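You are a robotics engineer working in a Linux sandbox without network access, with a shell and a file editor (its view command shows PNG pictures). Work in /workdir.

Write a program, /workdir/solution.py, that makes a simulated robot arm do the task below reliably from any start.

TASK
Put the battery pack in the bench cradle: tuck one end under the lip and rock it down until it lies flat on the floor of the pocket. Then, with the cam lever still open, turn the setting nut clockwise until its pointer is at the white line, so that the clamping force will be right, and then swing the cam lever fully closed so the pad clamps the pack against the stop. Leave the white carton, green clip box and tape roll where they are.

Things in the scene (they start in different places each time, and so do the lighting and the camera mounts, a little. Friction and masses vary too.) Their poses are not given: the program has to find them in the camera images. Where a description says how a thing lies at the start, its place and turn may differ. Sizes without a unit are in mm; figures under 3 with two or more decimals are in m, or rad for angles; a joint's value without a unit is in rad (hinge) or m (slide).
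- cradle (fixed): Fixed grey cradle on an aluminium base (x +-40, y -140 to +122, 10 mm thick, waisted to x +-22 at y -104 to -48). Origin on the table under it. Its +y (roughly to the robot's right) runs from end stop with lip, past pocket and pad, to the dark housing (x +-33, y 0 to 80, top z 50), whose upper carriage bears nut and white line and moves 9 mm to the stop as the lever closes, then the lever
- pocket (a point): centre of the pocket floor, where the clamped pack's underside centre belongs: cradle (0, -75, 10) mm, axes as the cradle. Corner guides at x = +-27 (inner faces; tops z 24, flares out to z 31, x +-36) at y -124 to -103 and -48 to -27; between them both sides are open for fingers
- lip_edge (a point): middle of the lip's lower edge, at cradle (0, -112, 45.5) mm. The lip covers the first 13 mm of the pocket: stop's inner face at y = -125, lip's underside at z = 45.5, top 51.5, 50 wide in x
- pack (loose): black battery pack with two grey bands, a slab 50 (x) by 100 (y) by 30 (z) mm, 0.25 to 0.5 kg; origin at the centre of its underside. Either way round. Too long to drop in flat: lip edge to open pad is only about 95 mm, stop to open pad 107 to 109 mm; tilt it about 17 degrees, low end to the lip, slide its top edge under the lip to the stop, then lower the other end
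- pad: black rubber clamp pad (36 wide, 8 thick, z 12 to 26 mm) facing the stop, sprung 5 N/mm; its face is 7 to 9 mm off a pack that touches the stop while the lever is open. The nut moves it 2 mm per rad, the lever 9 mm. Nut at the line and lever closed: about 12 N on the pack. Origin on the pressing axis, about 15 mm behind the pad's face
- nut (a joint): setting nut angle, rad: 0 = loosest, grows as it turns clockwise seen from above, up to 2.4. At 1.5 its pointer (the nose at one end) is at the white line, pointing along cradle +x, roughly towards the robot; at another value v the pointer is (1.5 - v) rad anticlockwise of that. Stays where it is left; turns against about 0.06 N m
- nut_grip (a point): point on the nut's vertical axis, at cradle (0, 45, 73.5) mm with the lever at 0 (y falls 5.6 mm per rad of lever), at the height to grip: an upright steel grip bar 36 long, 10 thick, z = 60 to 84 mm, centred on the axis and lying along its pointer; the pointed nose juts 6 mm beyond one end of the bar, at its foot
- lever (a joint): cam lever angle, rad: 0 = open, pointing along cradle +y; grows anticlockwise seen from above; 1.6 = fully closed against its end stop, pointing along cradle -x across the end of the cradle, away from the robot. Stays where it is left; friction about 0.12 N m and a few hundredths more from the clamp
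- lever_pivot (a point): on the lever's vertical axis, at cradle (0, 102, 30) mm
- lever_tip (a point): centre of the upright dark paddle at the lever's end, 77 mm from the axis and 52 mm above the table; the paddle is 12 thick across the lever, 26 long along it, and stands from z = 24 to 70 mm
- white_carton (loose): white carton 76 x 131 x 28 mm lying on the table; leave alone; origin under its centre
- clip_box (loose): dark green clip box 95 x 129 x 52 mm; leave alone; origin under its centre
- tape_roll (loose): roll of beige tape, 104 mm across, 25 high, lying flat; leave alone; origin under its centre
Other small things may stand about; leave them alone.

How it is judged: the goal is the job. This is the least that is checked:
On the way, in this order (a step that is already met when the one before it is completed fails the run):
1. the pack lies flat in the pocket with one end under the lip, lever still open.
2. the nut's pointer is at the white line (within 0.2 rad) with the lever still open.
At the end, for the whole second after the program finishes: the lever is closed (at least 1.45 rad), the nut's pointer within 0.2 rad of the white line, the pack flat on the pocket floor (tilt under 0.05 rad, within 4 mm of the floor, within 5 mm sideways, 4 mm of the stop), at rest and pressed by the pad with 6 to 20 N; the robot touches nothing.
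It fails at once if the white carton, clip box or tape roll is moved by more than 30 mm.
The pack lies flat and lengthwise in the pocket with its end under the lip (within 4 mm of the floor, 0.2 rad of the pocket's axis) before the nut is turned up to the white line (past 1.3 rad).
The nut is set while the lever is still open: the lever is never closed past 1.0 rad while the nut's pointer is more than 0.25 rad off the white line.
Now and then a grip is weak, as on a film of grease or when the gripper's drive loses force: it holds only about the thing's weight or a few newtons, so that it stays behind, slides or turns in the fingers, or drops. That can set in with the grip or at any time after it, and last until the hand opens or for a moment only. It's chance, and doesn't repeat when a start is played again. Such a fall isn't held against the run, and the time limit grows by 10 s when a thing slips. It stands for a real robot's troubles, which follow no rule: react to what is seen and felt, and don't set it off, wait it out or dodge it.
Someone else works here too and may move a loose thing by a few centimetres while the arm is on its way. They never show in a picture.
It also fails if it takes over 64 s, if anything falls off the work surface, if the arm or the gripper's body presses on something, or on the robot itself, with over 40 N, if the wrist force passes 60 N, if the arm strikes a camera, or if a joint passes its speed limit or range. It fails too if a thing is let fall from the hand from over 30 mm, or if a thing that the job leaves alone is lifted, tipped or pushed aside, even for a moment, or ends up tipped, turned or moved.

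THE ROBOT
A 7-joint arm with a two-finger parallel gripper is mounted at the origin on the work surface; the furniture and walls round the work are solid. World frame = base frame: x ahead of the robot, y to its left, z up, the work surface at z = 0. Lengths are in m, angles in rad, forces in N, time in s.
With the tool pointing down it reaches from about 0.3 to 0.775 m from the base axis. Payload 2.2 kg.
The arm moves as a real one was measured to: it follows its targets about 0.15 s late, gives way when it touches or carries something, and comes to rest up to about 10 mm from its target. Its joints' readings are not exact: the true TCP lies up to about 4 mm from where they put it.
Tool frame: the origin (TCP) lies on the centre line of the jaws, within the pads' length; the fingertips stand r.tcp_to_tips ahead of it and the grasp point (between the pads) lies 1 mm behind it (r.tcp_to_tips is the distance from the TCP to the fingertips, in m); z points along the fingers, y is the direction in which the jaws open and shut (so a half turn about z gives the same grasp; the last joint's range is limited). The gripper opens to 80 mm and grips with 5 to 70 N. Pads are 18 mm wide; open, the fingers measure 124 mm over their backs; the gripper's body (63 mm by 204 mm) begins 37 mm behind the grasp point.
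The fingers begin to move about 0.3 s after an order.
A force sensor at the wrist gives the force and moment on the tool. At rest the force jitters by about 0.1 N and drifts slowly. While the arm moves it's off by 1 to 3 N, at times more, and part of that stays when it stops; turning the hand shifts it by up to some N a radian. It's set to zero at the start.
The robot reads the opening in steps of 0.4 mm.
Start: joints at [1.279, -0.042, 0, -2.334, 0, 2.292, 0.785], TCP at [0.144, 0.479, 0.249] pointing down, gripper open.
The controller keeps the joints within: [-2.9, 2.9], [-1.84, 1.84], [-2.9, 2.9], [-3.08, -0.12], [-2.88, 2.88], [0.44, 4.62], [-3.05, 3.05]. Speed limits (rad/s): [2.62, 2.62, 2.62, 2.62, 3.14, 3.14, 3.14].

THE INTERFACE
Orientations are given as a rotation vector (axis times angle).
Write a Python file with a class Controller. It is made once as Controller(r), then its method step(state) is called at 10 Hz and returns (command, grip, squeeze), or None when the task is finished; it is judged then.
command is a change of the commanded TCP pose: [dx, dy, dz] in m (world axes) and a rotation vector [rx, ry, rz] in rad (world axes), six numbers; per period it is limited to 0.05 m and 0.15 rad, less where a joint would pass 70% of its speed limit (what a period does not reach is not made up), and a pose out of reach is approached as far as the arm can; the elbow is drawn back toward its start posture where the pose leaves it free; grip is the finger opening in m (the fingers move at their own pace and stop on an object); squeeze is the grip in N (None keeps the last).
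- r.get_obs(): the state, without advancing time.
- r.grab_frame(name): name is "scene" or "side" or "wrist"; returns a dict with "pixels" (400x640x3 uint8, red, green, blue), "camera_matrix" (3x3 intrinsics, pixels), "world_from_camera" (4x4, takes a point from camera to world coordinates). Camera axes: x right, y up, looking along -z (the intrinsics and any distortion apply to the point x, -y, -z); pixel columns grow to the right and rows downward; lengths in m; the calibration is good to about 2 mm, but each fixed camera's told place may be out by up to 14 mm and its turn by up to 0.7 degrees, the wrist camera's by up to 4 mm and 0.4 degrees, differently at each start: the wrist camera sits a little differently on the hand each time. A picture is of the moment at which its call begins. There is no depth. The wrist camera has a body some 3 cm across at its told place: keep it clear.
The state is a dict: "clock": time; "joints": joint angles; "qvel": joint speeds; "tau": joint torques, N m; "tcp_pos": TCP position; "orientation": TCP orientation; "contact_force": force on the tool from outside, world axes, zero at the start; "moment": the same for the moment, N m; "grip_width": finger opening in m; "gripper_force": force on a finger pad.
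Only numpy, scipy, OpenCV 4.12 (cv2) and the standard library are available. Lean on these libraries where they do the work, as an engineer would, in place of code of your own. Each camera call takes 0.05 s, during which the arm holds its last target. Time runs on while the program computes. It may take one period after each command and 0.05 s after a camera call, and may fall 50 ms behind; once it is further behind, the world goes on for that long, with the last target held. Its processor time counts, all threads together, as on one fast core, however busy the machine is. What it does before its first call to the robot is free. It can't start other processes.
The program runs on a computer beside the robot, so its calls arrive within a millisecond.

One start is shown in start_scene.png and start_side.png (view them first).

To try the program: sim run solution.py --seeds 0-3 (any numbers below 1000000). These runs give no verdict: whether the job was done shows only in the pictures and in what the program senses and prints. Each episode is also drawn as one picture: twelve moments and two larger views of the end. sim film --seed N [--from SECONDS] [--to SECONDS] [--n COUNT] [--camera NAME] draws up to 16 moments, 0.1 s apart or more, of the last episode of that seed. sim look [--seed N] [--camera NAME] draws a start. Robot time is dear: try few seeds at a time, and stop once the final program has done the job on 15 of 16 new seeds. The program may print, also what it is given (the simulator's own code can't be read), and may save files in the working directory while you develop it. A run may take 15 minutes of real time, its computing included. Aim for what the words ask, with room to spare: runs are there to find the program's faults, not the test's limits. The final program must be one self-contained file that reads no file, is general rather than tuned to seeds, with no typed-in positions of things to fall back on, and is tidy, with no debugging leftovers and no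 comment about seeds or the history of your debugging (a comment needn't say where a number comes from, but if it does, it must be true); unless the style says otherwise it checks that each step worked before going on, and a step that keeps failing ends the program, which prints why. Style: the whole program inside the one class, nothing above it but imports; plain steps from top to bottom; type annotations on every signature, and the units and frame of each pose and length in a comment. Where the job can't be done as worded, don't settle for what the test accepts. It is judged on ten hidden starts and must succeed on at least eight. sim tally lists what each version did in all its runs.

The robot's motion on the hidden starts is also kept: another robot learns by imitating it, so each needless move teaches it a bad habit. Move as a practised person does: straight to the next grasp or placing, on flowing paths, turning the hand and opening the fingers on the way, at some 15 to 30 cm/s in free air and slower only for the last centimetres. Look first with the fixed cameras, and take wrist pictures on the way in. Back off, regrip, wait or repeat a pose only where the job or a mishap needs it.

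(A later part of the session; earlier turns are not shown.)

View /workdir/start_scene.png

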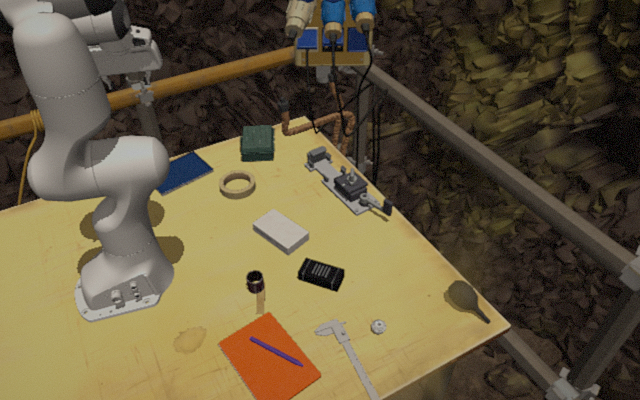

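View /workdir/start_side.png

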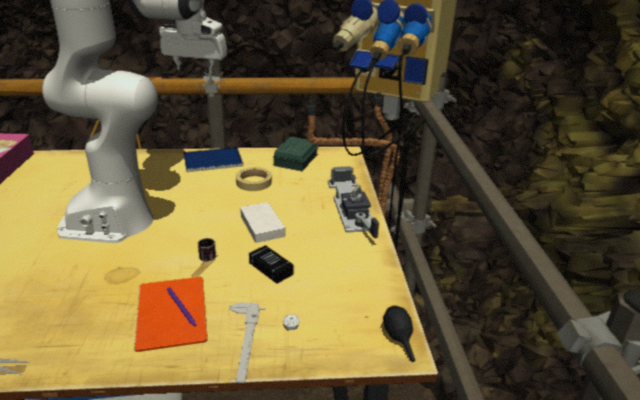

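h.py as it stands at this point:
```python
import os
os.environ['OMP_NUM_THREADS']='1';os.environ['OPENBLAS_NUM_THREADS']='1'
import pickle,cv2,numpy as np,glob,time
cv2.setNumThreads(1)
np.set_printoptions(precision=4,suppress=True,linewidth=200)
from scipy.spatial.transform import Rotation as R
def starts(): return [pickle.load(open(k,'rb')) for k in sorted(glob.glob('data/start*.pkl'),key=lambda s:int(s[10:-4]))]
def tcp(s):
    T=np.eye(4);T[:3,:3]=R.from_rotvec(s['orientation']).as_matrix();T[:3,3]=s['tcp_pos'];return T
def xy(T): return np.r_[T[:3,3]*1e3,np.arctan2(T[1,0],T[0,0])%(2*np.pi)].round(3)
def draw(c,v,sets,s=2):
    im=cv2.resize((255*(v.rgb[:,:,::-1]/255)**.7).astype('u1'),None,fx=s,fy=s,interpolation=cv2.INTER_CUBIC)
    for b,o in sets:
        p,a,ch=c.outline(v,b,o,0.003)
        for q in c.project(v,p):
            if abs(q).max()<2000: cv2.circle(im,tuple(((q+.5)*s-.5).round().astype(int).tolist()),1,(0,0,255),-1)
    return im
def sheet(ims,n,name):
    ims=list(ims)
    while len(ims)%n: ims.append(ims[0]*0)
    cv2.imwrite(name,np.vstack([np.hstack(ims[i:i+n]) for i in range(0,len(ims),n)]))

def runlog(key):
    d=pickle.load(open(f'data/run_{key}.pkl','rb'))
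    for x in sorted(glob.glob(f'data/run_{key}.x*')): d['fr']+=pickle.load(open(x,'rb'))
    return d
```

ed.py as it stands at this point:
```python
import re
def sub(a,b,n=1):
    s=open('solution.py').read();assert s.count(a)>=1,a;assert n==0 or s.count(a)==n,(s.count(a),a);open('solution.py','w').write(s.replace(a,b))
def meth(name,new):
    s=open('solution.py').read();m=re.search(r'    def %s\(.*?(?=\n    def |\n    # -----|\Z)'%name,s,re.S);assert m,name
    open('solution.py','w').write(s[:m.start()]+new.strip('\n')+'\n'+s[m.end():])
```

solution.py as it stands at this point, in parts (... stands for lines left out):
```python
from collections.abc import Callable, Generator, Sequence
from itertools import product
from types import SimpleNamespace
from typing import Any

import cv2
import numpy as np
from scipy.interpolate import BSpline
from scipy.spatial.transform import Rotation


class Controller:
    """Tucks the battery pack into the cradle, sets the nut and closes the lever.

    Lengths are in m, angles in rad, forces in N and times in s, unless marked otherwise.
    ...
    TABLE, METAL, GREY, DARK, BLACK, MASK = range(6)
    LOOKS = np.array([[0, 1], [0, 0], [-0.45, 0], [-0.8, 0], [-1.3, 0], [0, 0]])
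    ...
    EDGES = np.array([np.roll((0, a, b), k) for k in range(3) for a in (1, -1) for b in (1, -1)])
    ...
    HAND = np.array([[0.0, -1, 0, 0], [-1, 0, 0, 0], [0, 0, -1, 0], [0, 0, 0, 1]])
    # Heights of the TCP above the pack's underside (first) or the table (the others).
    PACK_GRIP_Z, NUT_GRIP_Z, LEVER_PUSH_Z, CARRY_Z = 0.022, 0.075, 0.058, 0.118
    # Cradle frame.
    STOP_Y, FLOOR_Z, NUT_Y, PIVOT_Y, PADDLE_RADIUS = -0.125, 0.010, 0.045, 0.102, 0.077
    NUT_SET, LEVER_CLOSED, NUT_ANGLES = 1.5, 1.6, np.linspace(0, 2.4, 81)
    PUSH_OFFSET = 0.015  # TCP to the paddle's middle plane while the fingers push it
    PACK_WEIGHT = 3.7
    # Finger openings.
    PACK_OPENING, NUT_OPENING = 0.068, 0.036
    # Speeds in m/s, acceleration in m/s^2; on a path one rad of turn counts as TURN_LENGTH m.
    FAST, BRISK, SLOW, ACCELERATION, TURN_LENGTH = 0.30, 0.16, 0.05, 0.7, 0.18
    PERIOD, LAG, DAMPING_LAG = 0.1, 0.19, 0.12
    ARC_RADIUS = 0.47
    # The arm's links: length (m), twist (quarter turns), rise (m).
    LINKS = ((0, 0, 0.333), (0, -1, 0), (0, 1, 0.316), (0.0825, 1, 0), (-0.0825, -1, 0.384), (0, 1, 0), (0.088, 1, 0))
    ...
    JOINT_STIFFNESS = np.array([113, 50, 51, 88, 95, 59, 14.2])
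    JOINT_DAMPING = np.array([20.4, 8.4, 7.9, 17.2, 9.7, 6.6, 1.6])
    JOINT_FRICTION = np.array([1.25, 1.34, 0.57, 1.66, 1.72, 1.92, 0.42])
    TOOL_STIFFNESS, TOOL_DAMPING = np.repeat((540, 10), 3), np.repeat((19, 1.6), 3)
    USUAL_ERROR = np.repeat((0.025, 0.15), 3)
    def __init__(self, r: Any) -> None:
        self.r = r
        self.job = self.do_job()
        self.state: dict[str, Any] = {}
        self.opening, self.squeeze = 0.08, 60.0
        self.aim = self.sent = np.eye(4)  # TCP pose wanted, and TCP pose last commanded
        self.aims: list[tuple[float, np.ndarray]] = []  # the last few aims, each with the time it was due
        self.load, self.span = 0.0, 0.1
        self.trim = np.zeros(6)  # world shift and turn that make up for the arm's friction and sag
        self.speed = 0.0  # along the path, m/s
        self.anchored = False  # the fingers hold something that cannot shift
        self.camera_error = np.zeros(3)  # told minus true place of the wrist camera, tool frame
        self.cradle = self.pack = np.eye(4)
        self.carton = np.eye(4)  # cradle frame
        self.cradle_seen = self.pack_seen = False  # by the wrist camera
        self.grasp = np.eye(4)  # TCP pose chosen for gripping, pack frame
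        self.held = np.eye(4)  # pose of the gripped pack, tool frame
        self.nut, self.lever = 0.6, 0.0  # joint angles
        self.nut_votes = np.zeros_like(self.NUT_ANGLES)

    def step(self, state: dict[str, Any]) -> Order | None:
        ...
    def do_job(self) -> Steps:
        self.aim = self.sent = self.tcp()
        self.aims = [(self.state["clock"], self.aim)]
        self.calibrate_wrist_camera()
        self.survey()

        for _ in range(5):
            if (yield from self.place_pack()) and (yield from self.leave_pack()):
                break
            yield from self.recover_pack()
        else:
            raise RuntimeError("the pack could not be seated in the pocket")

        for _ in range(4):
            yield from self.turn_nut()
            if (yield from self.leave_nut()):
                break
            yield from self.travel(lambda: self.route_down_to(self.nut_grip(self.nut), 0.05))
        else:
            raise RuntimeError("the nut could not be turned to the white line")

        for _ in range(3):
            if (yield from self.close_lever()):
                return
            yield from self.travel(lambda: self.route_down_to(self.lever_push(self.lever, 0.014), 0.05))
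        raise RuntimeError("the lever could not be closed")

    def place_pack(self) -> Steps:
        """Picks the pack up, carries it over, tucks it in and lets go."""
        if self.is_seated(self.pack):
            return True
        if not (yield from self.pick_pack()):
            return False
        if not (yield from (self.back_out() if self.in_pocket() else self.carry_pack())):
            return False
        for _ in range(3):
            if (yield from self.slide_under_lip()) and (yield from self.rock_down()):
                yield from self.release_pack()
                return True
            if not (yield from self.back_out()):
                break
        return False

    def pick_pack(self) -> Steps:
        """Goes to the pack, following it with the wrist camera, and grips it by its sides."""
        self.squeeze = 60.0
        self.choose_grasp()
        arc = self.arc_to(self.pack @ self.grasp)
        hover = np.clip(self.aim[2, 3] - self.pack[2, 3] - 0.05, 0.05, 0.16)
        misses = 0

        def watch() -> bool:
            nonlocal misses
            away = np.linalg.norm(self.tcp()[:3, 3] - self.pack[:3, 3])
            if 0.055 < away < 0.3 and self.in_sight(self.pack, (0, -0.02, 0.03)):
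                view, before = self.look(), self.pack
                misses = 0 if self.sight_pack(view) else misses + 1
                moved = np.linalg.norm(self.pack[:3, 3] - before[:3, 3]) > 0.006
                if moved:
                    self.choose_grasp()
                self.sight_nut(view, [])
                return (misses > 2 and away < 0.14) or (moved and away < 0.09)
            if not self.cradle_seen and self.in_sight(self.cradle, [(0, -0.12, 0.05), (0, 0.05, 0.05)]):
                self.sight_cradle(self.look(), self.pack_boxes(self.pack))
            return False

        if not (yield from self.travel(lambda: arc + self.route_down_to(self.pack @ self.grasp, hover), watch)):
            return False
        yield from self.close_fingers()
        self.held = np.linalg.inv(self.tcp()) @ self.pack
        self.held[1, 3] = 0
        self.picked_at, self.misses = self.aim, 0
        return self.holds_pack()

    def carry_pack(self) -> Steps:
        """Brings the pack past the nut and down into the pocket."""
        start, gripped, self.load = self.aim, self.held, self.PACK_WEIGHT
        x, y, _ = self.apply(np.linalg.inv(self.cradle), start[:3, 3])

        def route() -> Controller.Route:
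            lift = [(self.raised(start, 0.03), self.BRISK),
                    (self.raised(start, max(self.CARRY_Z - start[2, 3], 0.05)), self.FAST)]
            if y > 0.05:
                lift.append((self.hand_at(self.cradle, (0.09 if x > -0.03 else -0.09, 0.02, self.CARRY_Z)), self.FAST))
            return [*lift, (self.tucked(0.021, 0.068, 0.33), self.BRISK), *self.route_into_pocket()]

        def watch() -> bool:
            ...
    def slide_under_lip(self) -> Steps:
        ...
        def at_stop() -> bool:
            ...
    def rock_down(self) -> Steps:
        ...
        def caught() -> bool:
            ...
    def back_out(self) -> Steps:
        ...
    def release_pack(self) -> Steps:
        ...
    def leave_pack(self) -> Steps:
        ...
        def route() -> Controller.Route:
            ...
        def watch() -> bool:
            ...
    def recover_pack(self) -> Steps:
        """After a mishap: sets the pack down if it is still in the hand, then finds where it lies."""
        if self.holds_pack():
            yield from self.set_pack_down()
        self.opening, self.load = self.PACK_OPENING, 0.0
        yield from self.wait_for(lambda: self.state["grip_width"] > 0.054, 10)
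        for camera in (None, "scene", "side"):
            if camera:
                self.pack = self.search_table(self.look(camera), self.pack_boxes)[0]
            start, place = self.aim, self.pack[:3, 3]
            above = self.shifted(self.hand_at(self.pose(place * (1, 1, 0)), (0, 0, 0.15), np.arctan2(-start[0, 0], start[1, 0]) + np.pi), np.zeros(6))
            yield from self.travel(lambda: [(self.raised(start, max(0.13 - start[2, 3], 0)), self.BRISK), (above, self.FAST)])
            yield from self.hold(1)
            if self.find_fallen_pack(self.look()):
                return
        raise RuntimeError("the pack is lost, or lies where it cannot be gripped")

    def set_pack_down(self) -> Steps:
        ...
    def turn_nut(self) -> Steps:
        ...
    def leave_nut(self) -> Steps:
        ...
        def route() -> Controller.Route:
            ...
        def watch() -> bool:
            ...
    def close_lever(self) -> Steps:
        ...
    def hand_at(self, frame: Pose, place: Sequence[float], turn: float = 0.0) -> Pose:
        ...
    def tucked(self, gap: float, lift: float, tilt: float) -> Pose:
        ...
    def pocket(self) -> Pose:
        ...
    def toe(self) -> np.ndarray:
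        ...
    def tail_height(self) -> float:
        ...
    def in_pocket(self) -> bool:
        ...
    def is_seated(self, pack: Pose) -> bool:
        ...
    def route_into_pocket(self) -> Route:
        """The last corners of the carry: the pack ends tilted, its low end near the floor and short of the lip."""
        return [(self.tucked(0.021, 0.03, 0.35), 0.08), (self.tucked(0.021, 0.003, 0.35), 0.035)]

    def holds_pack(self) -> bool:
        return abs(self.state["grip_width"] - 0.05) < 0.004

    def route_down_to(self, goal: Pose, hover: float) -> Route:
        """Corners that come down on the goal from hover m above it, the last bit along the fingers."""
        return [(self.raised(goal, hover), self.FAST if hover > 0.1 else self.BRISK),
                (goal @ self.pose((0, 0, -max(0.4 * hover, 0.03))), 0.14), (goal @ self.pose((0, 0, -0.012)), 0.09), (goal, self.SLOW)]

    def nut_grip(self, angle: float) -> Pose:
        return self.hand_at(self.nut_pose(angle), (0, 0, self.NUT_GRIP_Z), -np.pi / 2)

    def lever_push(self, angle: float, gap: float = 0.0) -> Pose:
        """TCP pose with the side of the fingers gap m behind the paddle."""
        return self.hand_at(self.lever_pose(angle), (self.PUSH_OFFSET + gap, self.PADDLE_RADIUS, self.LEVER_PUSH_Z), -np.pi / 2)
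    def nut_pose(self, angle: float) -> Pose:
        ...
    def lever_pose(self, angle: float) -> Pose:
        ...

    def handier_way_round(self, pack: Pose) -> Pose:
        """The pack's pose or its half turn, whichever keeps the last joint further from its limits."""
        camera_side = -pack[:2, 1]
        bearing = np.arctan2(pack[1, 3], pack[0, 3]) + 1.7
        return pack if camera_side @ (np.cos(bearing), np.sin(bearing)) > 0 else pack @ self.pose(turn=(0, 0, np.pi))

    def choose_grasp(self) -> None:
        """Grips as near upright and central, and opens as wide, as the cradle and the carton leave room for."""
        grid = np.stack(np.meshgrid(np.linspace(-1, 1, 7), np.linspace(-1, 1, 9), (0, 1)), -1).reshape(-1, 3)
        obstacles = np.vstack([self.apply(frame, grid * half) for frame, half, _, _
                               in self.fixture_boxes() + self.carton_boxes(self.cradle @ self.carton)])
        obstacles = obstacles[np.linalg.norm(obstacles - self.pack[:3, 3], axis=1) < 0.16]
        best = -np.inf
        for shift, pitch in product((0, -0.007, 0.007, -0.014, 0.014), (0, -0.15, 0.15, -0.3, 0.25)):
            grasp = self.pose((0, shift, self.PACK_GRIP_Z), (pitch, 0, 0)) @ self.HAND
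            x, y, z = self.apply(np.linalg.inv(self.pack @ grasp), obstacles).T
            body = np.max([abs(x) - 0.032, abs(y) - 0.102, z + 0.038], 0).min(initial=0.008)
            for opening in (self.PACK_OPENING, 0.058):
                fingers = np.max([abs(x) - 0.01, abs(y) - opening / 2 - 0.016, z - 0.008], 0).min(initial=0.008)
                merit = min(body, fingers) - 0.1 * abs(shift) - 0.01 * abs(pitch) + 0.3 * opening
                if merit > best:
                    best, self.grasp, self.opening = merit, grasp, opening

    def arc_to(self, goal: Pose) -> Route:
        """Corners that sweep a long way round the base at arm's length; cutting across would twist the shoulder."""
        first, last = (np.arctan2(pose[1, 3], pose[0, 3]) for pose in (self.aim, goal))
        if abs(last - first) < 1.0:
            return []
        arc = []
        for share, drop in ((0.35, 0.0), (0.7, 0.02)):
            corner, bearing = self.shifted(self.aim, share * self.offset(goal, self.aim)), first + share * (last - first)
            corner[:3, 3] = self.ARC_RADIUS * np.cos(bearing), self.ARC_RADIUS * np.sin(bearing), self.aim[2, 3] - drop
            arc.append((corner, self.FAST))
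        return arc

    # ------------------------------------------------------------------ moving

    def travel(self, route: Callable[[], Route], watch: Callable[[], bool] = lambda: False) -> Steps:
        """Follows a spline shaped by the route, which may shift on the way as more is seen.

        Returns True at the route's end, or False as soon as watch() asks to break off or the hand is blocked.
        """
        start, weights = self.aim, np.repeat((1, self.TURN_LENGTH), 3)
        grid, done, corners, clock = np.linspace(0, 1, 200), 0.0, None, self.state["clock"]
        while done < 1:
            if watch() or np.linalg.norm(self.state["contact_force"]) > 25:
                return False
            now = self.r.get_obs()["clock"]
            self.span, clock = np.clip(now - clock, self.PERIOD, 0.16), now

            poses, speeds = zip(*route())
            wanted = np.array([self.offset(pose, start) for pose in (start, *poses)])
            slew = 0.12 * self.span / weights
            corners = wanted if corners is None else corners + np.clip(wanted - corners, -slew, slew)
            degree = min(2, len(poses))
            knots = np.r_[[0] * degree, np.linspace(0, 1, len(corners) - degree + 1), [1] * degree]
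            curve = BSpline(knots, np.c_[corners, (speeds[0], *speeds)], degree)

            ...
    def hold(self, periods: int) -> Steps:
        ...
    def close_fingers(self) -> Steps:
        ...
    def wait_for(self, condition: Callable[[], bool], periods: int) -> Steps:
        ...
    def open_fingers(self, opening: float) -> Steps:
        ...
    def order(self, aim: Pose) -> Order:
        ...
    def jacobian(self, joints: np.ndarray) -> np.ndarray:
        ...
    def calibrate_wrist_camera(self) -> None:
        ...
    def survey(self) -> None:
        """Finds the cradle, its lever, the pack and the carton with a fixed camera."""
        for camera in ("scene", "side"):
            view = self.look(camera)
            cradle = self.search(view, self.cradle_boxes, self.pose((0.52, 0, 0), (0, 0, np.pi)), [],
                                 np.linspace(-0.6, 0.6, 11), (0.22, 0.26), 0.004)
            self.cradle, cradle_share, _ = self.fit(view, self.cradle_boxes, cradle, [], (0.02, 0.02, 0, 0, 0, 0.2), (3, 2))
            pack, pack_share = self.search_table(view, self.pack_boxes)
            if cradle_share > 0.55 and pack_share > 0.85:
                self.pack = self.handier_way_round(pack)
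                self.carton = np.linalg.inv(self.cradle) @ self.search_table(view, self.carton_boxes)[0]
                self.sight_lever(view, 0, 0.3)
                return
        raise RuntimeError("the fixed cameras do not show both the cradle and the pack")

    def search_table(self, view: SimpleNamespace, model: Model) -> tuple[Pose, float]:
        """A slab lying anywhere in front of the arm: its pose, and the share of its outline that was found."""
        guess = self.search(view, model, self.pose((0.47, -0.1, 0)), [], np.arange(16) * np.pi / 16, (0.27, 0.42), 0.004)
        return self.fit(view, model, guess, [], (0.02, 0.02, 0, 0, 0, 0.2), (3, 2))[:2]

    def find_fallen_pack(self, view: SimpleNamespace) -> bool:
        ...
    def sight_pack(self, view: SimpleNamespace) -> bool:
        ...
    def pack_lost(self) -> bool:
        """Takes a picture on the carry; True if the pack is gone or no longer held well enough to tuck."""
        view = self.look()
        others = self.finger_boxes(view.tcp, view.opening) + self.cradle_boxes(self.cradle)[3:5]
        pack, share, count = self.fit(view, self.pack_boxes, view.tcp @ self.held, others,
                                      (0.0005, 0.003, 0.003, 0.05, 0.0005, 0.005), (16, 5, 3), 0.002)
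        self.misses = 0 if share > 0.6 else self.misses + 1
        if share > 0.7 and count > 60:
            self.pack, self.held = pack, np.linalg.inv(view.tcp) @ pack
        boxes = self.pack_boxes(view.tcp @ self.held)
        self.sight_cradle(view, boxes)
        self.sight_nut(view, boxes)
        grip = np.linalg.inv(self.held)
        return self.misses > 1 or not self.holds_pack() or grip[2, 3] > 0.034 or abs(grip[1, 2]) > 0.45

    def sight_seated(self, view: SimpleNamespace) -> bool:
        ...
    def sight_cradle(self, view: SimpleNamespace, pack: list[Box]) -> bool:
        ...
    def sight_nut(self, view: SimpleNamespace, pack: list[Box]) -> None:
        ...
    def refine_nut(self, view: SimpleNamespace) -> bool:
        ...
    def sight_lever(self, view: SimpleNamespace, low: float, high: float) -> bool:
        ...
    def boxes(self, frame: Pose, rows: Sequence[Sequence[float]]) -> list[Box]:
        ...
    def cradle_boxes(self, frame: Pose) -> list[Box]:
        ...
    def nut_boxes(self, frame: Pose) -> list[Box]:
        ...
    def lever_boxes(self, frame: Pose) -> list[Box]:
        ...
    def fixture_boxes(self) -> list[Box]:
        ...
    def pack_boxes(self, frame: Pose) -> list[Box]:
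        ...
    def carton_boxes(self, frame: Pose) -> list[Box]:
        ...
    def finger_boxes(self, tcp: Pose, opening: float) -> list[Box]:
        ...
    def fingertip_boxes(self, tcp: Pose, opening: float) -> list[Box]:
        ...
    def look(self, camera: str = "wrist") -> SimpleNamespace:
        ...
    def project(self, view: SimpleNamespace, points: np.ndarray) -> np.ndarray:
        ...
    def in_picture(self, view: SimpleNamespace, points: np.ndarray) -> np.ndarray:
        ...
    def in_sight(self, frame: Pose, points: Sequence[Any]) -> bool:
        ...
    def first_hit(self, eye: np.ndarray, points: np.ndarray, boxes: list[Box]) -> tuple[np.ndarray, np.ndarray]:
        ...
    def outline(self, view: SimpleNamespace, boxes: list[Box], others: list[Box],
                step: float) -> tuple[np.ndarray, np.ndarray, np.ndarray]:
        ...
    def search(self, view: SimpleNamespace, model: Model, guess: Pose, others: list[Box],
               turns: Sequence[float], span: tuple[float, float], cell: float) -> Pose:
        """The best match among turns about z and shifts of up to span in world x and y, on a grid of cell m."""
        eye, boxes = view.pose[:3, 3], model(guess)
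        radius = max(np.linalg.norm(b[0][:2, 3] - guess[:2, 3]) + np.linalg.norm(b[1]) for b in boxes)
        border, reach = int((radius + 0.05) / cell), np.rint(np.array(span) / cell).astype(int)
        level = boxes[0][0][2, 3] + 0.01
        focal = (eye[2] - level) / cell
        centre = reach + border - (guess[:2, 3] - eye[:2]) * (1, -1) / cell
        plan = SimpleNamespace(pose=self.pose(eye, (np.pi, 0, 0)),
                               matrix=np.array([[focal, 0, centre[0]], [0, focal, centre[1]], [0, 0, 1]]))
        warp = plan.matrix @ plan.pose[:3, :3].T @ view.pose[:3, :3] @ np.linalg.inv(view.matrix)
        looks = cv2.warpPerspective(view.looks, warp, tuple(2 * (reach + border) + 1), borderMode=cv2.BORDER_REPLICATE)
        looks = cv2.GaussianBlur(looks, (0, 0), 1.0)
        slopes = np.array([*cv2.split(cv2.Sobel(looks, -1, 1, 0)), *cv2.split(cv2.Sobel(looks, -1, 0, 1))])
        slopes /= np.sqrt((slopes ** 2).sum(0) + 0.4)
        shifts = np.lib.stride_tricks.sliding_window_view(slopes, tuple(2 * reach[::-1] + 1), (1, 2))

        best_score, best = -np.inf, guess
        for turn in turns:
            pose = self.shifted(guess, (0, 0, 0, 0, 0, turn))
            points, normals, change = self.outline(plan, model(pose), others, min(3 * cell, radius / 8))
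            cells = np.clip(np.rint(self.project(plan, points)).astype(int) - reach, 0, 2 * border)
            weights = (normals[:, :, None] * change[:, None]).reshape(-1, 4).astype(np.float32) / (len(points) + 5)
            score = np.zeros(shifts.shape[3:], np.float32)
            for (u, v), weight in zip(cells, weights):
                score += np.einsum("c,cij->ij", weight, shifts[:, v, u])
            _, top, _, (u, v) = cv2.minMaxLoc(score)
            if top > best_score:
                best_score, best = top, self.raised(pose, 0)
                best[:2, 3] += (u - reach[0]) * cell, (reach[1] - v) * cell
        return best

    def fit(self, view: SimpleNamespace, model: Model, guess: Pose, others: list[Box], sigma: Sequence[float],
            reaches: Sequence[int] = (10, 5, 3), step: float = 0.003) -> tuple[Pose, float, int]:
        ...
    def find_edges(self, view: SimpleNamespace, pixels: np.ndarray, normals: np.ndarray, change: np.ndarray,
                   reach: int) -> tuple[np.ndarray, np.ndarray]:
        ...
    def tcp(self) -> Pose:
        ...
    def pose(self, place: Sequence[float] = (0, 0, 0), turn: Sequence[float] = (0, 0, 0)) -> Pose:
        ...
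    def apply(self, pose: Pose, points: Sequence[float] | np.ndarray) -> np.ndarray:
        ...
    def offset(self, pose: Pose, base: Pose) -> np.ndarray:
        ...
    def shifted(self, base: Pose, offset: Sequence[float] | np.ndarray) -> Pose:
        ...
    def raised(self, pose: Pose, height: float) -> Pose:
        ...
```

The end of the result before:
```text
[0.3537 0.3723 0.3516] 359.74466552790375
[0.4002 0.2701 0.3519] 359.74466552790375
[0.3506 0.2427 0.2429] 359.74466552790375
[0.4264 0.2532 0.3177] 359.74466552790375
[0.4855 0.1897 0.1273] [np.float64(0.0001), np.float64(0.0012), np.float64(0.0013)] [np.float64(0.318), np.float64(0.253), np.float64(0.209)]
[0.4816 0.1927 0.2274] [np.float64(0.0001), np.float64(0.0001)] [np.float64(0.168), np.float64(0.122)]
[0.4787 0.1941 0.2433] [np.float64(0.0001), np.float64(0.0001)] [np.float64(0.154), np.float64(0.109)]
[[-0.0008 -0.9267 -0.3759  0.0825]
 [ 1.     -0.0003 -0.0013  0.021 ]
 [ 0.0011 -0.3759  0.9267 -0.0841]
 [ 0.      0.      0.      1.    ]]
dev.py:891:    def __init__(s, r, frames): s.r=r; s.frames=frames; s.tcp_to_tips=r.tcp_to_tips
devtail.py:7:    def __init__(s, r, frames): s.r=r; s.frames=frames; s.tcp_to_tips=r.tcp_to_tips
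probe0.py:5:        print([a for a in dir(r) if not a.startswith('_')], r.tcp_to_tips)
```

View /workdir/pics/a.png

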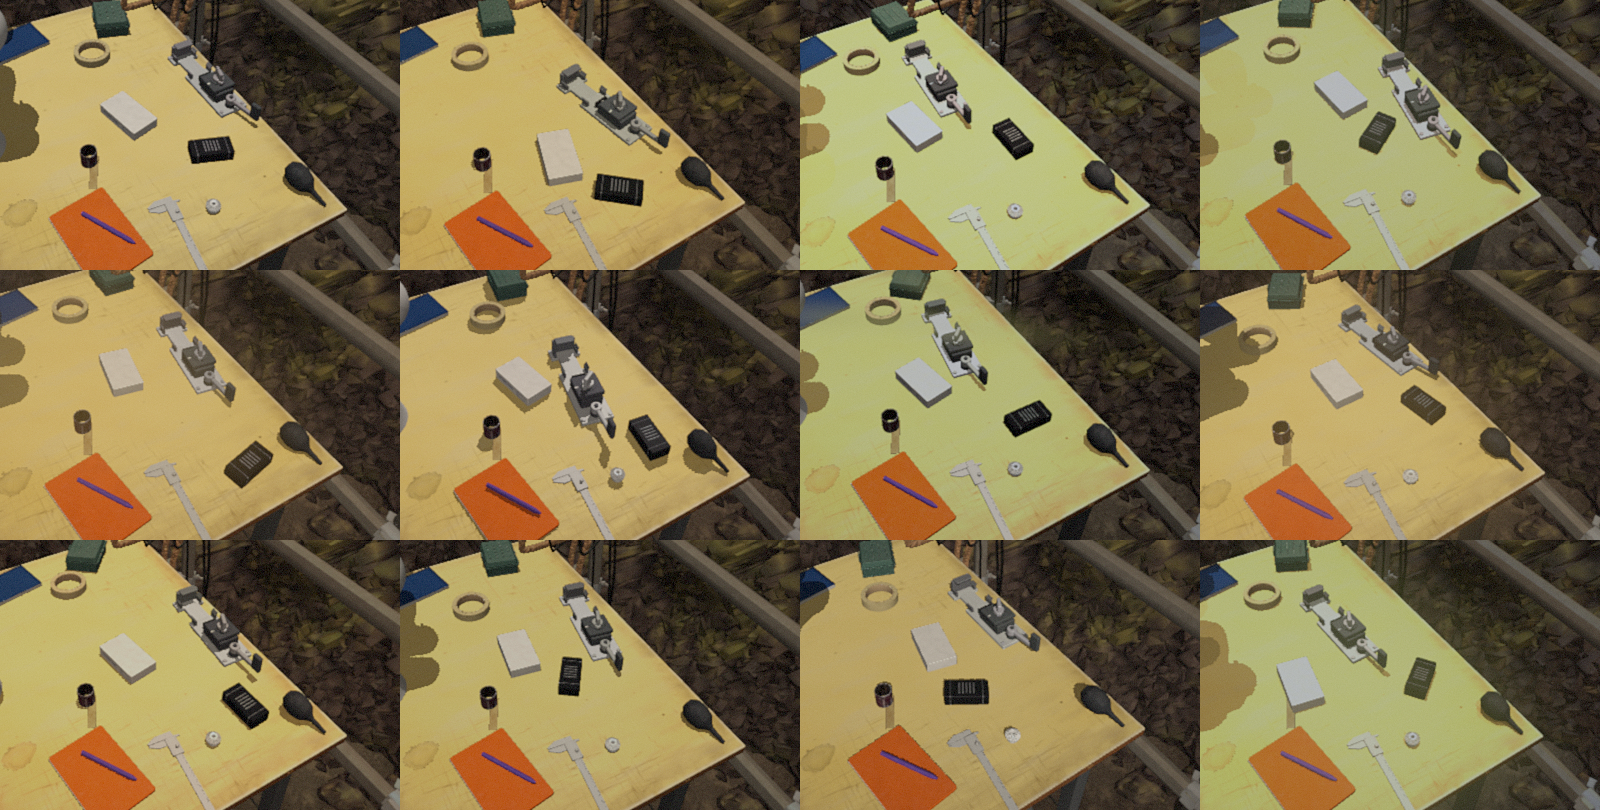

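```bash
cd /workdir && cat > t13.py <<'E'
from h import *
from solution import Controller
class Fake:
    def __init__(s,d): s.d=d
    def get_obs(s): return s.d['s']
    def grab_frame(s,n): return s.d[n]
from scipy import ndimage as N
def ray(v,uv):
    d=v.pose[:3,:3]@np.linalg.inv(v.matrix)@(*uv,1);return v.pose[:3,3],d/np.linalg.norm(d)
out={0:[],1:[]}
for d in starts():
    c=Controller(Fake(d));V=[c.look(n) for n in ('scene','side')]
    for k,g in enumerate([(0.61,-0.40,0.025),(0.32,-0.2,0.02)]):
        rs=[];rad=[]
        for v in V:
            m=(v.looks[...,1]<0.45)&(v.looks[...,0]<3.2);dt=N.distance_transform_edt(m);u,w=c.project(v,np.array(g)).astype(int)
            y0,x0=max(w-22,0),u-22;sub=dt[y0:w+22,x0:u+22];i,j=np.unravel_index(sub.argmax(),sub.shape);rs.append(ray(v,(x0+j,y0+i)));rad.append(sub.max()/v.matrix[0,0]*((np.array(g)-v.pose[:3,3])@v.pose[:3,2]))
        A=0;B=0
        for p,e in rs: M=np.eye(3)-np.outer(e,e);A=A+M;B=B+M@p
        out[k].append([*np.linalg.solve(A,B),*rad])
for k in out: print(np.median(out[k],0),np.std(out[k],0))
print(V[0].pose[:3,3],V[1].pose[:3,3])
a=pickle.load(open('data/p2_10118.pkl','rb'))['fr'];b=pickle.load(open('data/p1_10118.pkl','rb'))['fr']
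for f,uv in ((a[2],(640,88)),(b[1],(640,82))):
    P=f['world_from_camera']@np.diag([1,-1,-1,1]);e=P[:3,:3]@np.linalg.inv(f['camera_matrix'])@(*uv,1);print(P[:3,3]+e*(0.127-P[2,3])/e[2])
ims=[]
for key in (9225,17045,15483,4504):
    try: r=runlog(key)
    except Exception as e: print(key,e);continue
    fr=[f for f in r['fr'] if f['name']=='wrist' and 2<f['s']['clock']<4.5]
    ims+=[cv2.resize(f['pixels'][:,:,::-1],(400,250)) for f in fr[::max(1,len(fr)//4)][:4]]
sheet(ims,4,'pics/a.png')
E
python3 t13.py
```

View /workdir/pics/a.png

```text
[ 0.6046 -0.416   0.0296  0.0245  0.0234] [0.0179 0.016  0.032  0.0068 0.0099]
[ 0.2913 -0.1672  0.0698  0.0022  0.    ] [0.0332 0.0677 0.0664 0.0032 0.0052]
[-0.0115 -0.8577  0.8894] [ 0.3646 -1.1759  0.7228]
[0.5798 0.2192 0.127 ]
[0.576 0.22  0.127]
```

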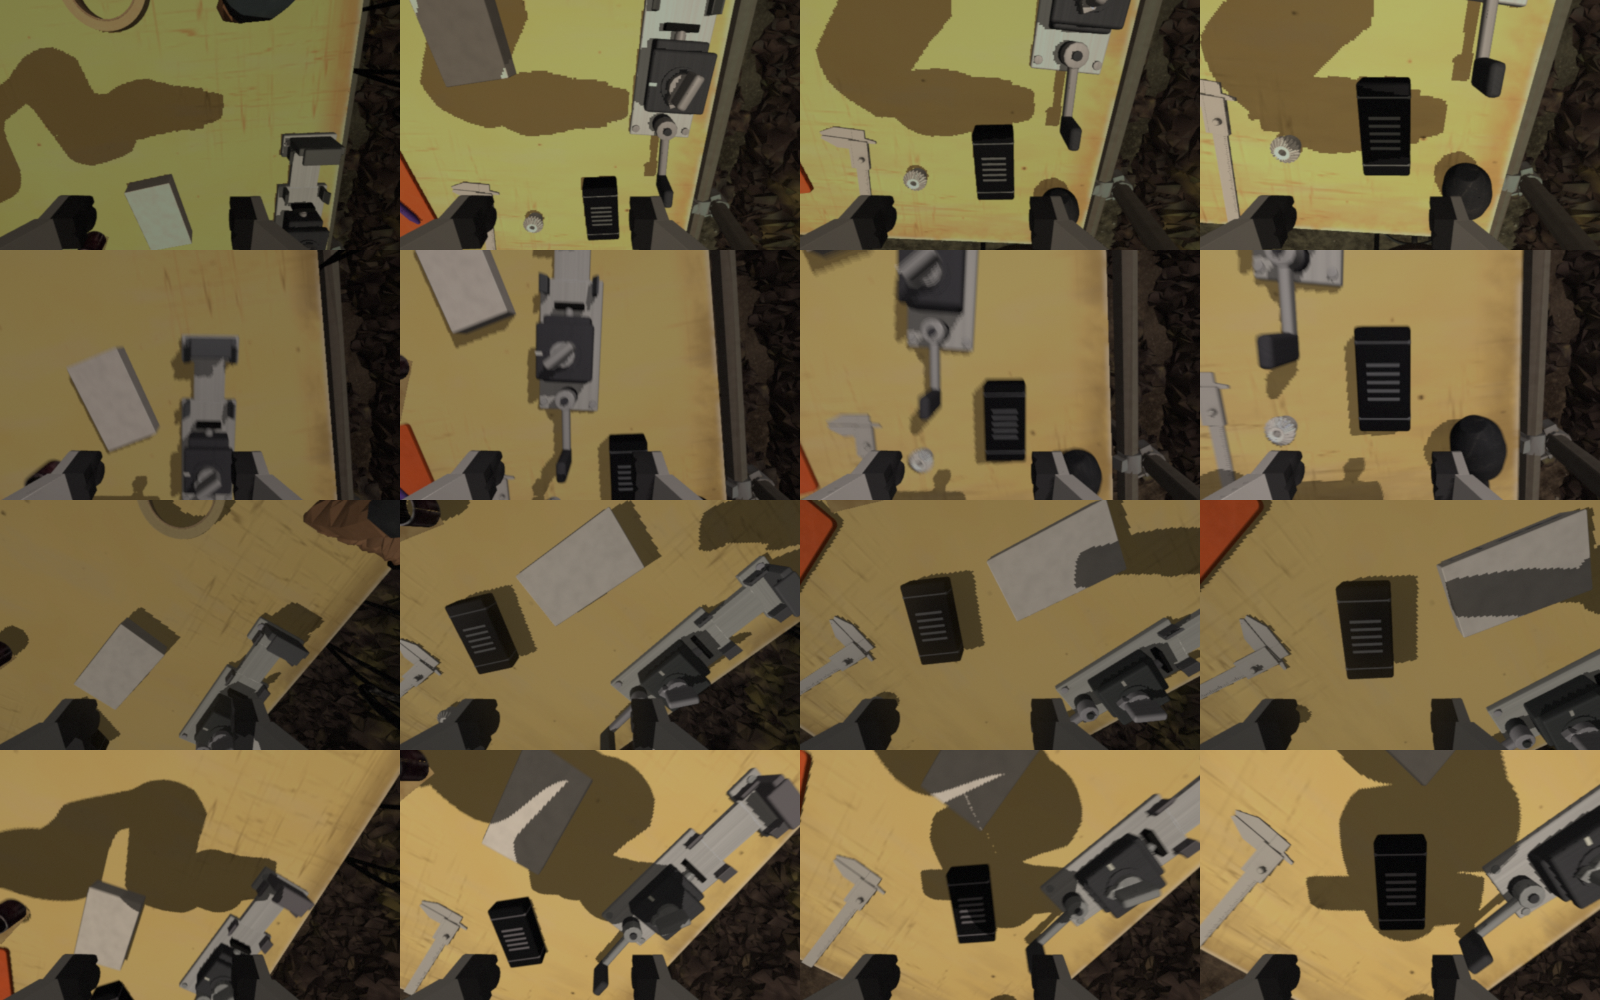

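```bash
cd /workdir && cp solution.py old_v8.py && cat > e9.py <<'E'
from ed import *
sub("from scipy.interpolate import BSpline\n","from scipy import ndimage\nfrom scipy.interpolate import BSpline\n")
sub("""    PACK_WEIGHT = 3.7
""","""    PACK_WEIGHT = 3.7  # middle of its range
    FURNITURE_Y = 0.175  # beyond this world y, a conduit and sockets hang low over the bench's far side
    ENOUGH_ROOM = 0.004  # between the hand and anything it must not touch
""")
sub("""        self.carton = np.eye(4)  # cradle frame
""","""        self.clutter: list[Controller.Box] = []  # things to keep clear of, cradle frame
""")
sub("""        self.held = np.eye(4)  # pose""","""        self.spin = 0.0  # turn about z that the pack needs before it can be gripped for tucking
        self.picked_at = np.eye(4)  # TCP pose at which the pack was last gripped
        self.misses = 0  # wrist pictures in a row without the pack where it should be
        self.held = np.eye(4)  # pose""")
sub("""        self.cradle = self.pack = np.eye(4)
""","""        self.mount, self.lens = np.eye(4), np.eye(3)  # the wrist camera's pose (tool frame) and intrinsics
        self.cradle = self.pack = np.eye(4)
""")
sub("""        if not (yield from self.pick_pack()):
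            return False
""","""        if not (yield from self.pick_pack()):
            return False
        if self.spin:
            yield from self.spin_pack()
            if not (yield from self.pick_pack()) or self.spin:
                return False
""")
meth('pick_pack','''
    def pick_pack(self) -> Steps:
        """Goes to the pack, following it with the wrist camera, and grips it by its sides."""
        self.squeeze, self.misses = 60.0, 0
        self.choose_grasp()
        arc = self.arc_to(self.pack @ self.HAND)
        hover = np.clip(self.aim[2, 3] - self.pack[2, 3] - 0.05, 0.05, 0.16)

        def watch() -> bool:
            away = np.linalg.norm(self.tcp()[:3, 3] - self.pack[:3, 3])
            if 0.055 < away < 0.3 and self.in_sight(self.pack, (0, -0.02, 0.03)):
                view, before, first = self.look(), self.pack, not self.pack_seen
                self.misses = 0 if self.sight_pack(view) else self.misses + 1
                moved = np.linalg.norm(self.pack[:3, 3] - before[:3, 3]) > 0.006
                if first and self.cradle_seen:
                    self.sight_lever(view, self.lever - 0.1, self.lever + 0.1)
                if first or moved:
                    self.choose_grasp()
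                self.sight_nut(view, [])
                return (self.misses > 2 and away < 0.14) or (moved and away < 0.09)
            if not self.cradle_seen and self.in_sight(self.cradle, [(0, -0.12, 0.05), (0, 0.05, 0.05)]):
                self.sight_cradle(self.look(), self.pack_boxes(self.pack))
            return False

        if not (yield from self.travel(lambda: arc + self.route_down_to(self.pack @ self.grasp, hover), watch)):
            return False
        yield from self.close_fingers()
        self.held = np.linalg.inv(self.tcp()) @ self.pack
        self.held[1, 3] = 0
        self.picked_at, self.misses = self.aim, 0
        return self.holds_pack()

    def spin_pack(self) -> Steps:
        """Turns the pack on the spot, held by one end, so that there is room to grip its middle."""
        halfway, turned = (self.pack @ self.pose(turn=(0, 0, share * self.spin)) for share in (0.5, 1))
        yield from self.travel(lambda: [(self.raised(halfway @ self.grasp, 0.008), self.BRISK), (turned @ self.grasp, self.BRISK)])
        self.pack = turned
        yield from self.release_pack()
''')
meth('route_down_to','''
    def route_down_to(self, goal: Pose, hover: float) -> Route:
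        """Corners that come straight down on the goal from hover m above it."""
        return [(self.raised(goal, hover), self.FAST if hover > 0.1 else self.BRISK),
                (self.raised(goal, max(0.4 * hover, 0.03)), 0.14), (self.raised(goal, 0.012), 0.09), (goal, self.SLOW)]
''')
meth('choose_grasp','''
    def choose_grasp(self) -> None:
        """Chooses a grasp fit for tucking or, if the pack lies too cramped for any, one to turn it by first."""
        grid = np.stack(np.meshgrid(np.linspace(-1, 1, 7), np.linspace(-1, 1, 9), (0, 1)), -1).reshape(-1, 3)
        boxes = self.fixture_boxes() + [(self.cradle @ frame, *rest) for frame, *rest in self.clutter]
        obstacles = np.vstack([self.apply(frame, grid * half) for frame, half, _, _ in boxes])
        obstacles = obstacles[np.linalg.norm(obstacles - self.pack[:3, 3], axis=1) < 0.16]

        # Tucking tips the camera towards the furniture, so near it the hand has to lean the other way.
        middles = list(product((0, -0.006, 0.006, -0.012, 0.012), (0.15, 0, -0.15, -0.3, -0.42, -0.55)))
        tilted = self.pocket() @ self.pose(turn=(0.28, 0, 0))
        camera_y = np.array([(tilted @ self.grasp_at(*option) @ self.mount)[1, 3] for option in middles])
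        limit = max(self.FURNITURE_Y - 0.02, camera_y.min() + 0.004)
        middles = [option for option, y in zip(middles, camera_y) if y < limit]

        self.spin = 0.0
        room, self.grasp, self.opening = self.roomiest_grasp([self.pack], middles, obstacles)
        if room > self.ENOUGH_ROOM or self.pack[2, 3] > 0.005:
            return
        ends = list(product((-0.036, -0.024, 0.024, 0.036), (0, -0.25, 0.25)))
        for spin in (0.35, -0.35, 0.7, -0.7, 1.05, -1.05):
            packs = [self.pack @ self.pose(turn=(0, 0, share * spin)) for share in (0, 0.5, 1)]
            if self.roomiest_grasp(packs[2:], middles, obstacles)[0] > 1.8 * self.ENOUGH_ROOM:
                room, grasp, opening = self.roomiest_grasp(packs, ends, obstacles)
                if room > self.ENOUGH_ROOM:
                    self.spin, self.grasp, self.opening = spin, grasp, opening
                    return

    def grasp_at(self, shift: float, lean: float) -> Pose:
        """TCP pose in the pack's frame: shift m along the pack, leaning towards the camera's side."""
        return self.pose((0, shift, self.PACK_GRIP_Z), (lean, 0, 0)) @ self.HAND

    def roomiest_grasp(self, packs: list[Pose], options: list[tuple[float, float]],
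                       obstacles: np.ndarray) -> tuple[float, Pose, float]:
        """Room to the obstacles (world points), grasp and opening of the (shift, lean) that best suits all the packs."""
        points = np.vstack([self.apply(np.linalg.inv(pack), obstacles) for pack in packs])
        choices = []
        for shift, lean in options:
            grasp = self.grasp_at(shift, lean)
            x, y, z = self.apply(np.linalg.inv(grasp), points).T  # tool frame
            body = np.max([abs(x) - 0.032, abs(y) - 0.102, z + 0.038], 0).min(initial=0.008)
            for opening in (self.PACK_OPENING, 0.058):
                room = np.max([abs(x) - 0.01, abs(y) - opening / 2 - 0.016, z - 0.008], 0).min(initial=body)
                merit = room - 0.1 * abs(shift) - 0.006 * abs(lean + 0.1) + 0.3 * opening
                choices.append((merit, room, grasp, opening))
        return max(choices, key=lambda choice: choice[0])[1:]
''')
sub("""                self.carton = np.linalg.inv(self.cradle) @ self.search_table(view, self.carton_boxes)[0]
                self.sight_lever(view, 0, 0.3)
""","""                self.sight_lever(view, 0, 0.3)
                self.find_clutter(view)
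""")
sub("the pack and the carton with","the pack and what stands round it with")
sub('''    def search_table(''','''    def find_clutter(self, view: SimpleNamespace) -> None:
        """Finds the carton and any small things near the pack; these are taken to be as tall as they are wide."""
        boxes = self.carton_boxes(self.search_table(view, self.carton_boxes)[0])
        cell = 0.003
        span = np.arange(-0.2, 0.2, cell)
        plan = np.stack(np.meshgrid(span, span, 0.02), -1)[:, :, 0] + self.pack[:3, 3]
        yellowness = cv2.remap(view.looks, self.project(view, plan).astype(np.float32), None, cv2.INTER_LINEAR)[..., 1]
        radii = cell * ndimage.distance_transform_edt(ndimage.binary_closing(yellowness < 0.45, iterations=2))
        peaks = (radii == ndimage.maximum_filter(radii, 11)) & (radii > 0.01) & (radii < 0.036)
        known = self.first_hit(view.pose[:3, 3], plan[peaks], boxes + self.fixture_boxes() + self.pack_boxes(self.pack))[0] >= 0
        for (x, y, _), radius in zip(plan[peaks][~known], radii[peaks][~known]):
            boxes.append((self.pose((x, y, radius)), radius * np.array([0.75, 0.75, 1]), 0.0, self.MASK))
        self.clutter = [(np.linalg.inv(self.cradle) @ frame, *rest) for frame, *rest in boxes]

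    def search_table(''')
sub("""        grip = np.linalg.inv(self.held)
        return self.misses > 1 or not self.holds_pack() or grip[2, 3] > 0.034 or abs(grip[1, 2]) > 0.45""",
"""        grip = np.linalg.inv(self.held)
        return self.misses > 1 or not self.holds_pack() or grip[2, 3] > 0.032 or abs(self.offset(grip, self.grasp)[3]) > 0.2""")
sub("""            start, place = self.aim, self.pack[:3, 3]
            above = self.shifted(self.hand_at(self.pose(place * (1, 1, 0)), (0, 0, 0.15), np.arctan2(-start[0, 0], start[1, 0]) + np.pi), np.zeros(6))
""","""            start, (x, y) = self.aim, self.pack[:2, 3]
            above = self.hand_at(np.eye(4), (x, min(y, self.FURNITURE_Y - 0.115), 0.15), np.arctan2(start[0, 0], -start[1, 0]))
""")
sub("top, self.raised(pose, 0)","top, pose")
E
python3 e9.py; cat > t6.py <<'E'
from h import *
from solution import Controller
class Fake:
    def __init__(s,d): s.d=d
    def get_obs(s): return s.d['s']
    def grab_frame(s,n): return s.d[n]
class C(Controller):
    def roomiest_grasp(s,*a):
        o=super().roomiest_grasp(*a);s.rooms.append(round(o[0]*1e3,1));return o
rng=np.random.default_rng(0);N=[0,0,0]
for i,d in enumerate(starts()):
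    c=C(Fake(d));c.rooms=[];c.calibrate_wrist_camera();t0=time.time();c.survey();t=time.time();c.choose_grasp();t1=time.time()
    cam=(c.pocket()@c.pose(turn=(.28,0,0))@c.grasp@c.mount)[:2,3]
    print(i,int(abs(d['scene']['world_from_camera'][0,3])*1e6),xy(c.cradle),'shift %.3f lean %.2f op %.3f spin %.2f'%(c.grasp[1,3],c.grasp[1,2],c.opening,c.spin),[float(x) for x in c.rooms],cam,'%.2f %.3f'%(t-t0,t1-t))
    print('      ',[((c.cradle@b[0])[:3,3]*1e3).round().astype(int).tolist() for b in c.clutter[1:]])
E
python3 t6.py
```

```text
0 2037 [599.823 -57.281   0.      3.179] shift 0.000 lean -0.15 op 0.068 spin 0.00 [8.0] [0.6143 0.1162] 0.40 0.014
       [[659, -444, 15], [659, -441, 15], [659, -438, 15], [611, -411, 30], [650, -408, 22], [650, -405, 22], [401, -393, 15], [401, -390, 15], [320, -381, 12], [659, -375, 15], [659, -372, 15], [659, -369, 15], [659, -366, 15], [659, -363, 15], [659, -360, 15], [659, -357, 15], [659, -354, 15], [320, -351, 19], [659, -351, 15], [659, -348, 15], [659, -345, 15], [659, -342, 15], [659, -339, 15], [659, -336, 15], [659, -333, 15], [659, -330, 15], [659, -327, 15], [659, -324, 15], [656, -321, 15], [659, -321, 15], [659, -318, 15], [662, -279, 12], [662, -276, 12], [662, -273, 12]]
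1 10118 [576.439 -15.914   0.      2.97 ] shift 0.000 lean -0.15 op 0.068 spin 0.00 [8.0] [0.6267 0.1508] 0.39 0.010
       [[599, -406, 23], [395, -382, 15], [398, -379, 15], [314, -340, 19]]
2 16741 [ 561.121 -148.143    0.       3.314] shift 0.000 lean -0.15 op 0.068 spin 0.00 [8.0] [0.5522 0.0257] 0.39 0.015
       [[395, -550, 13], [398, -550, 13], [419, -550, 15], [422, -550, 15], [425, -550, 15], [428, -550, 15], [431, -550, 15], [434, -550, 15], [437, -550, 15], [440, -550, 15], [443, -550, 15], [593, -550, 15], [596, -550, 15], [599, -550, 15], [602, -550, 15], [605, -550, 15], [422, -547, 15], [425, -547, 15], [428, -547, 15], [431, -547, 15], [434, -547, 15], [437, -547, 15], [440, -547, 15], [443, -547, 15], [446, -547, 15], [575, -547, 13], [599, -547, 15], [602, -547, 15], [605, -547, 15], [614, -421, 27], [614, -418, 27], [614, -415, 27], [614, -412, 27], [326, -379, 12], [329, -379, 12], [326, -376, 12], [329, -376, 12], [326, -349, 17]]
3 2890 [459.638 -15.551   0.      2.939] shift 0.000 lean -0.15 op 0.068 spin 0.00 [8.0] [0.5151 0.1495] 0.38 0.010
       [[754, -343, 11], [748, -4, 13], [751, -4, 13], [724, 20, 12]]
4 7829 [459.798  39.9     0.      3.054] shift 0.012 lean -0.52 op 0.068 spin 0.00 [8.0] [0.4918 0.1632] 0.38 0.005
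       [[618, -404, 22], [402, -395, 15], [678, -395, 33], [678, -392, 33], [678, -389, 33], [678, -386, 33], [678, -383, 33], [678, -380, 33], [678, -377, 33], [678, -374, 33], [678, -371, 33], [678, -368, 33], [330, -353, 11], [330, -350, 11], [678, -290, 33], [660, -230, 12], [690, -197, 11], [690, -194, 11], [693, -194, 11], [693, -191, 11], [696, -191, 11], [696, -188, 11], [669, -92, 28], [678, -65, 27], [681, -62, 27]]
5 16718 [554.212   5.292   0.      3.099] shift 0.000 lean -0.41 op 0.068 spin 0.00 [8.0] [0.5816 0.1543] 0.37 0.007
       [[625, -415, 18], [625, -412, 18], [625, -391, 17], [409, -382, 15], [412, -382, 15], [412, -379, 15], [328, -340, 19]]
6 7670 [ 572.108 -151.311    0.       2.975] shift 0.000 lean -0.15 op 0.068 spin 0.00 [8.0] [0.6215 0.0156] 0.37 0.013
       [[603, -391, 12], [606, -391, 12], [609, -391, 12], [612, -391, 12], [615, -391, 12], [393, -388, 13], [396, -388, 13], [309, -346, 19], [312, -346, 19]]
7 18961 [568.608 -49.434   0.      3.019] shift 0.000 lean -0.15 op 0.068 spin 0.00 [8.0] [0.6106 0.1195] 0.37 0.013
       [[311, -344, 17]]
8 16161 [574.463 -65.325   0.      2.993] shift 0.000 lean -0.15 op 0.068 spin 0.00 [8.0] [0.6209 0.1025] 0.38 0.012
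       [[498, -592, 13], [672, -592, 13], [672, -511, 15], [675, -475, 12], [675, -472, 12], [672, -451, 13], [675, -430, 12], [672, -427, 12], [675, -427, 12], [672, -424, 12], [675, -424, 12], [672, -403, 13], [630, -400, 26], [330, -367, 12], [330, -337, 17], [675, -334, 11]]
9 11247 [578.239 -22.897   0.      3.251] shift 0.000 lean -0.15 op 0.068 spin 0.00 [8.0] [0.5803 0.1512] 0.36 0.010
       [[610, -403, 30], [664, -403, 24], [397, -382, 15], [400, -382, 15], [400, -379, 15], [667, -355, 21], [667, -352, 21], [667, -349, 21], [667, -346, 21], [667, -343, 21], [316, -340, 19], [667, -340, 21], [667, -337, 21], [667, -334, 21], [667, -331, 21], [667, -328, 21], [667, -325, 21], [667, -322, 21], [667, -319, 21], [667, -316, 21], [667, -313, 21], [667, -310, 21], [667, -307, 21], [667, -304, 21], [667, -301, 21], [667, -298, 21], [667, -295, 21], [667, -292, 21], [667, -289, 21], [667, -286, 21], [667, -259, 18], [670, -199, 15], [667, -106, 21], [667, -103, 21], [667, -79, 21], [667, -76, 21]]
10 17045 [ 457.495 -137.287    0.       2.954] shift 0.012 lean -0.15 op 0.068 spin 0.00 [-3.7, 8.0, 0.9, -6.0, 8.0, 0.9, -1.2, 8.0, 0.9, 5.6] [0.5082 0.0173] 0.36 0.089
       [[321, -534, 12], [597, -420, 30], [600, -417, 30], [390, -399, 15], [666, -384, 34], [666, -381, 34], [666, -360, 35], [663, -300, 31], [648, -219, 18], [666, -204, 17], [639, -168, 11], [639, -165, 11]]
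11 13159 [ 597.608 -113.966    0.       3.258] shift 0.000 lean -0.15 op 0.068 spin 0.00 [8.0] [0.5984 0.0601] 0.36 0.009
       [[337, -383, 12], [337, -380, 12], [334, -356, 17], [313, -350, 15], [316, -350, 15]]
12 11932 [474.702  11.879   0.      3.008] shift 0.006 lean -0.41 op 0.068 spin 0.00 [8.0] [0.5148 0.1521] 0.30 0.006
       [[673, -469, 24], [673, -460, 24], [676, -442, 24], [676, -439, 24], [613, -421, 28], [670, -412, 28], [403, -400, 15], [406, -397, 15], [325, -388, 12], [676, -379, 24], [676, -376, 24], [676, -373, 24], [676, -370, 24], [676, -367, 24], [676, -364, 24], [676, -361, 24], [325, -358, 16], [676, -358, 24], [676, -355, 24], [676, -352, 24], [676, -349, 24], [676, -346, 24], [676, -343, 24], [673, -322, 25], [676, -271, 21], [673, -268, 21], [670, -235, 17]]
13 2267 [597.364 -40.328   0.      3.036] shift 0.000 lean -0.15 op 0.068 spin 0.00 [8.0] [0.6365 0.1293] 0.33 0.009
       [[297, -342, 15], [300, -342, 15], [303, -342, 15], [306, -342, 15], [309, -342, 15], [312, -342, 15], [315, -342, 15], [609, -183, 18]]
14 412 [585.546  19.945   0.      3.286] shift 0.006 lean -0.52 op 0.068 spin 0.00 [8.0] [0.5874 0.153 ] 0.34 0.003
       [[716, -402, 21], [719, -402, 21], [719, -399, 21], [623, -393, 16], [623, -390, 16], [401, -378, 15], [401, -375, 15], [677, -75, 13]]
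15 24130 [519.576 -19.531   0.      2.944] shift 0.000 lean -0.15 op 0.068 spin 0.00 [8.0] [0.5741 0.1458] 0.34 0.008
       [[610, -420, 30], [319, -387, 12], [316, -354, 19], [319, -354, 19]]
16 9225 [601.496 -98.081   0.      3.093] shift -0.006 lean 0.00 op 0.068 spin 0.00 [8.0] [0.6316 0.0891] 0.35 0.014
       [[333, -528, 12], [684, -495, 30], [684, -492, 30], [684, -489, 30], [684, -486, 30], [684, -483, 30], [684, -480, 30], [684, -477, 30], [684, -474, 30], [684, -471, 30], [684, -468, 30], [684, -465, 30], [684, -462, 30], [684, -459, 30], [684, -456, 30], [684, -453, 30], [684, -450, 30], [684, -447, 30], [684, -444, 30], [684, -441, 30], [684, -438, 30], [684, -435, 30], [684, -432, 30], [684, -429, 30], [684, -426, 30], [684, -423, 30], [684, -420, 30], [684, -417, 30], [684, -414, 30], [618, -402, 30], [621, -399, 30], [408, -381, 15], [681, -354, 28], [333, -339, 11], [681, -297, 25], [675, -207, 11], [678, -204, 11], [681, -201, 11], [684, -198, 11], [702, -186, 12]]
17 3945 [467.654 -42.756   0.      3.067] shift 0.000 lean -0.15 op 0.068 spin 0.00 [8.0] [0.5014 0.128 ] 0.35 0.011
       [[614, -410, 30], [617, -407, 30], [326, -377, 12], [323, -344, 18]]
18 97 [542.008 -42.664   0.      2.964] shift 0.012 lean -0.15 op 0.068 spin 0.00 [8.0] [0.5913 0.1124] 0.35 0.012
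       [[304, -346, 18]]
19 4504 [582.823 -97.316   0.      2.961] shift 0.000 lean -0.15 op 0.068 spin 0.00 [8.0] [0.6346 0.0689] 0.36 0.011
       [[251, -478, 15], [254, -478, 15], [257, -478, 15], [260, -478, 15], [251, -475, 15], [254, -475, 15], [251, -472, 15], [617, -439, 11], [617, -415, 12], [329, -382, 12], [329, -352, 19]]
20 15483 [593.108 -50.608   0.      3.144] shift 0.000 lean -0.15 op 0.068 spin 0.00 [8.0] [0.6137 0.1223] 0.35 0.012
       [[409, -400, 16], [328, -391, 12], [328, -388, 12], [325, -355, 18], [226, -172, 18], [235, -148, 19]]
21 8769 [592.455 -47.556   0.      2.978] shift -0.012 lean 0.00 op 0.068 spin 0.00 [8.0] [0.6449 0.1406] 0.36 0.013
       [[626, -408, 30], [629, -405, 30], [632, -402, 30], [410, -384, 15], [413, -384, 15], [329, -375, 12], [326, -342, 19]]
22 26511 [440.204   8.149   0.      3.2  ] shift -0.036 lean 0.25 op 0.068 spin -1.05 [-2.6, 8.0, 3.8, -16.4, 8.0, 3.8, -1.9, 8.0, 3.8, 8.0, 5.9] [0.4478 0.2374] 0.54 0.027
       [[400, -384, 12], [400, -381, 12]]
23 11489 [459.308  46.261   0.      2.978] shift 0.012 lean -0.52 op 0.068 spin 0.00 [6.5] [0.5005 0.1668] 0.36 0.004
       [[620, -393, 16], [401, -390, 13], [401, -387, 13], [320, -378, 12], [317, -345, 17]]
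```

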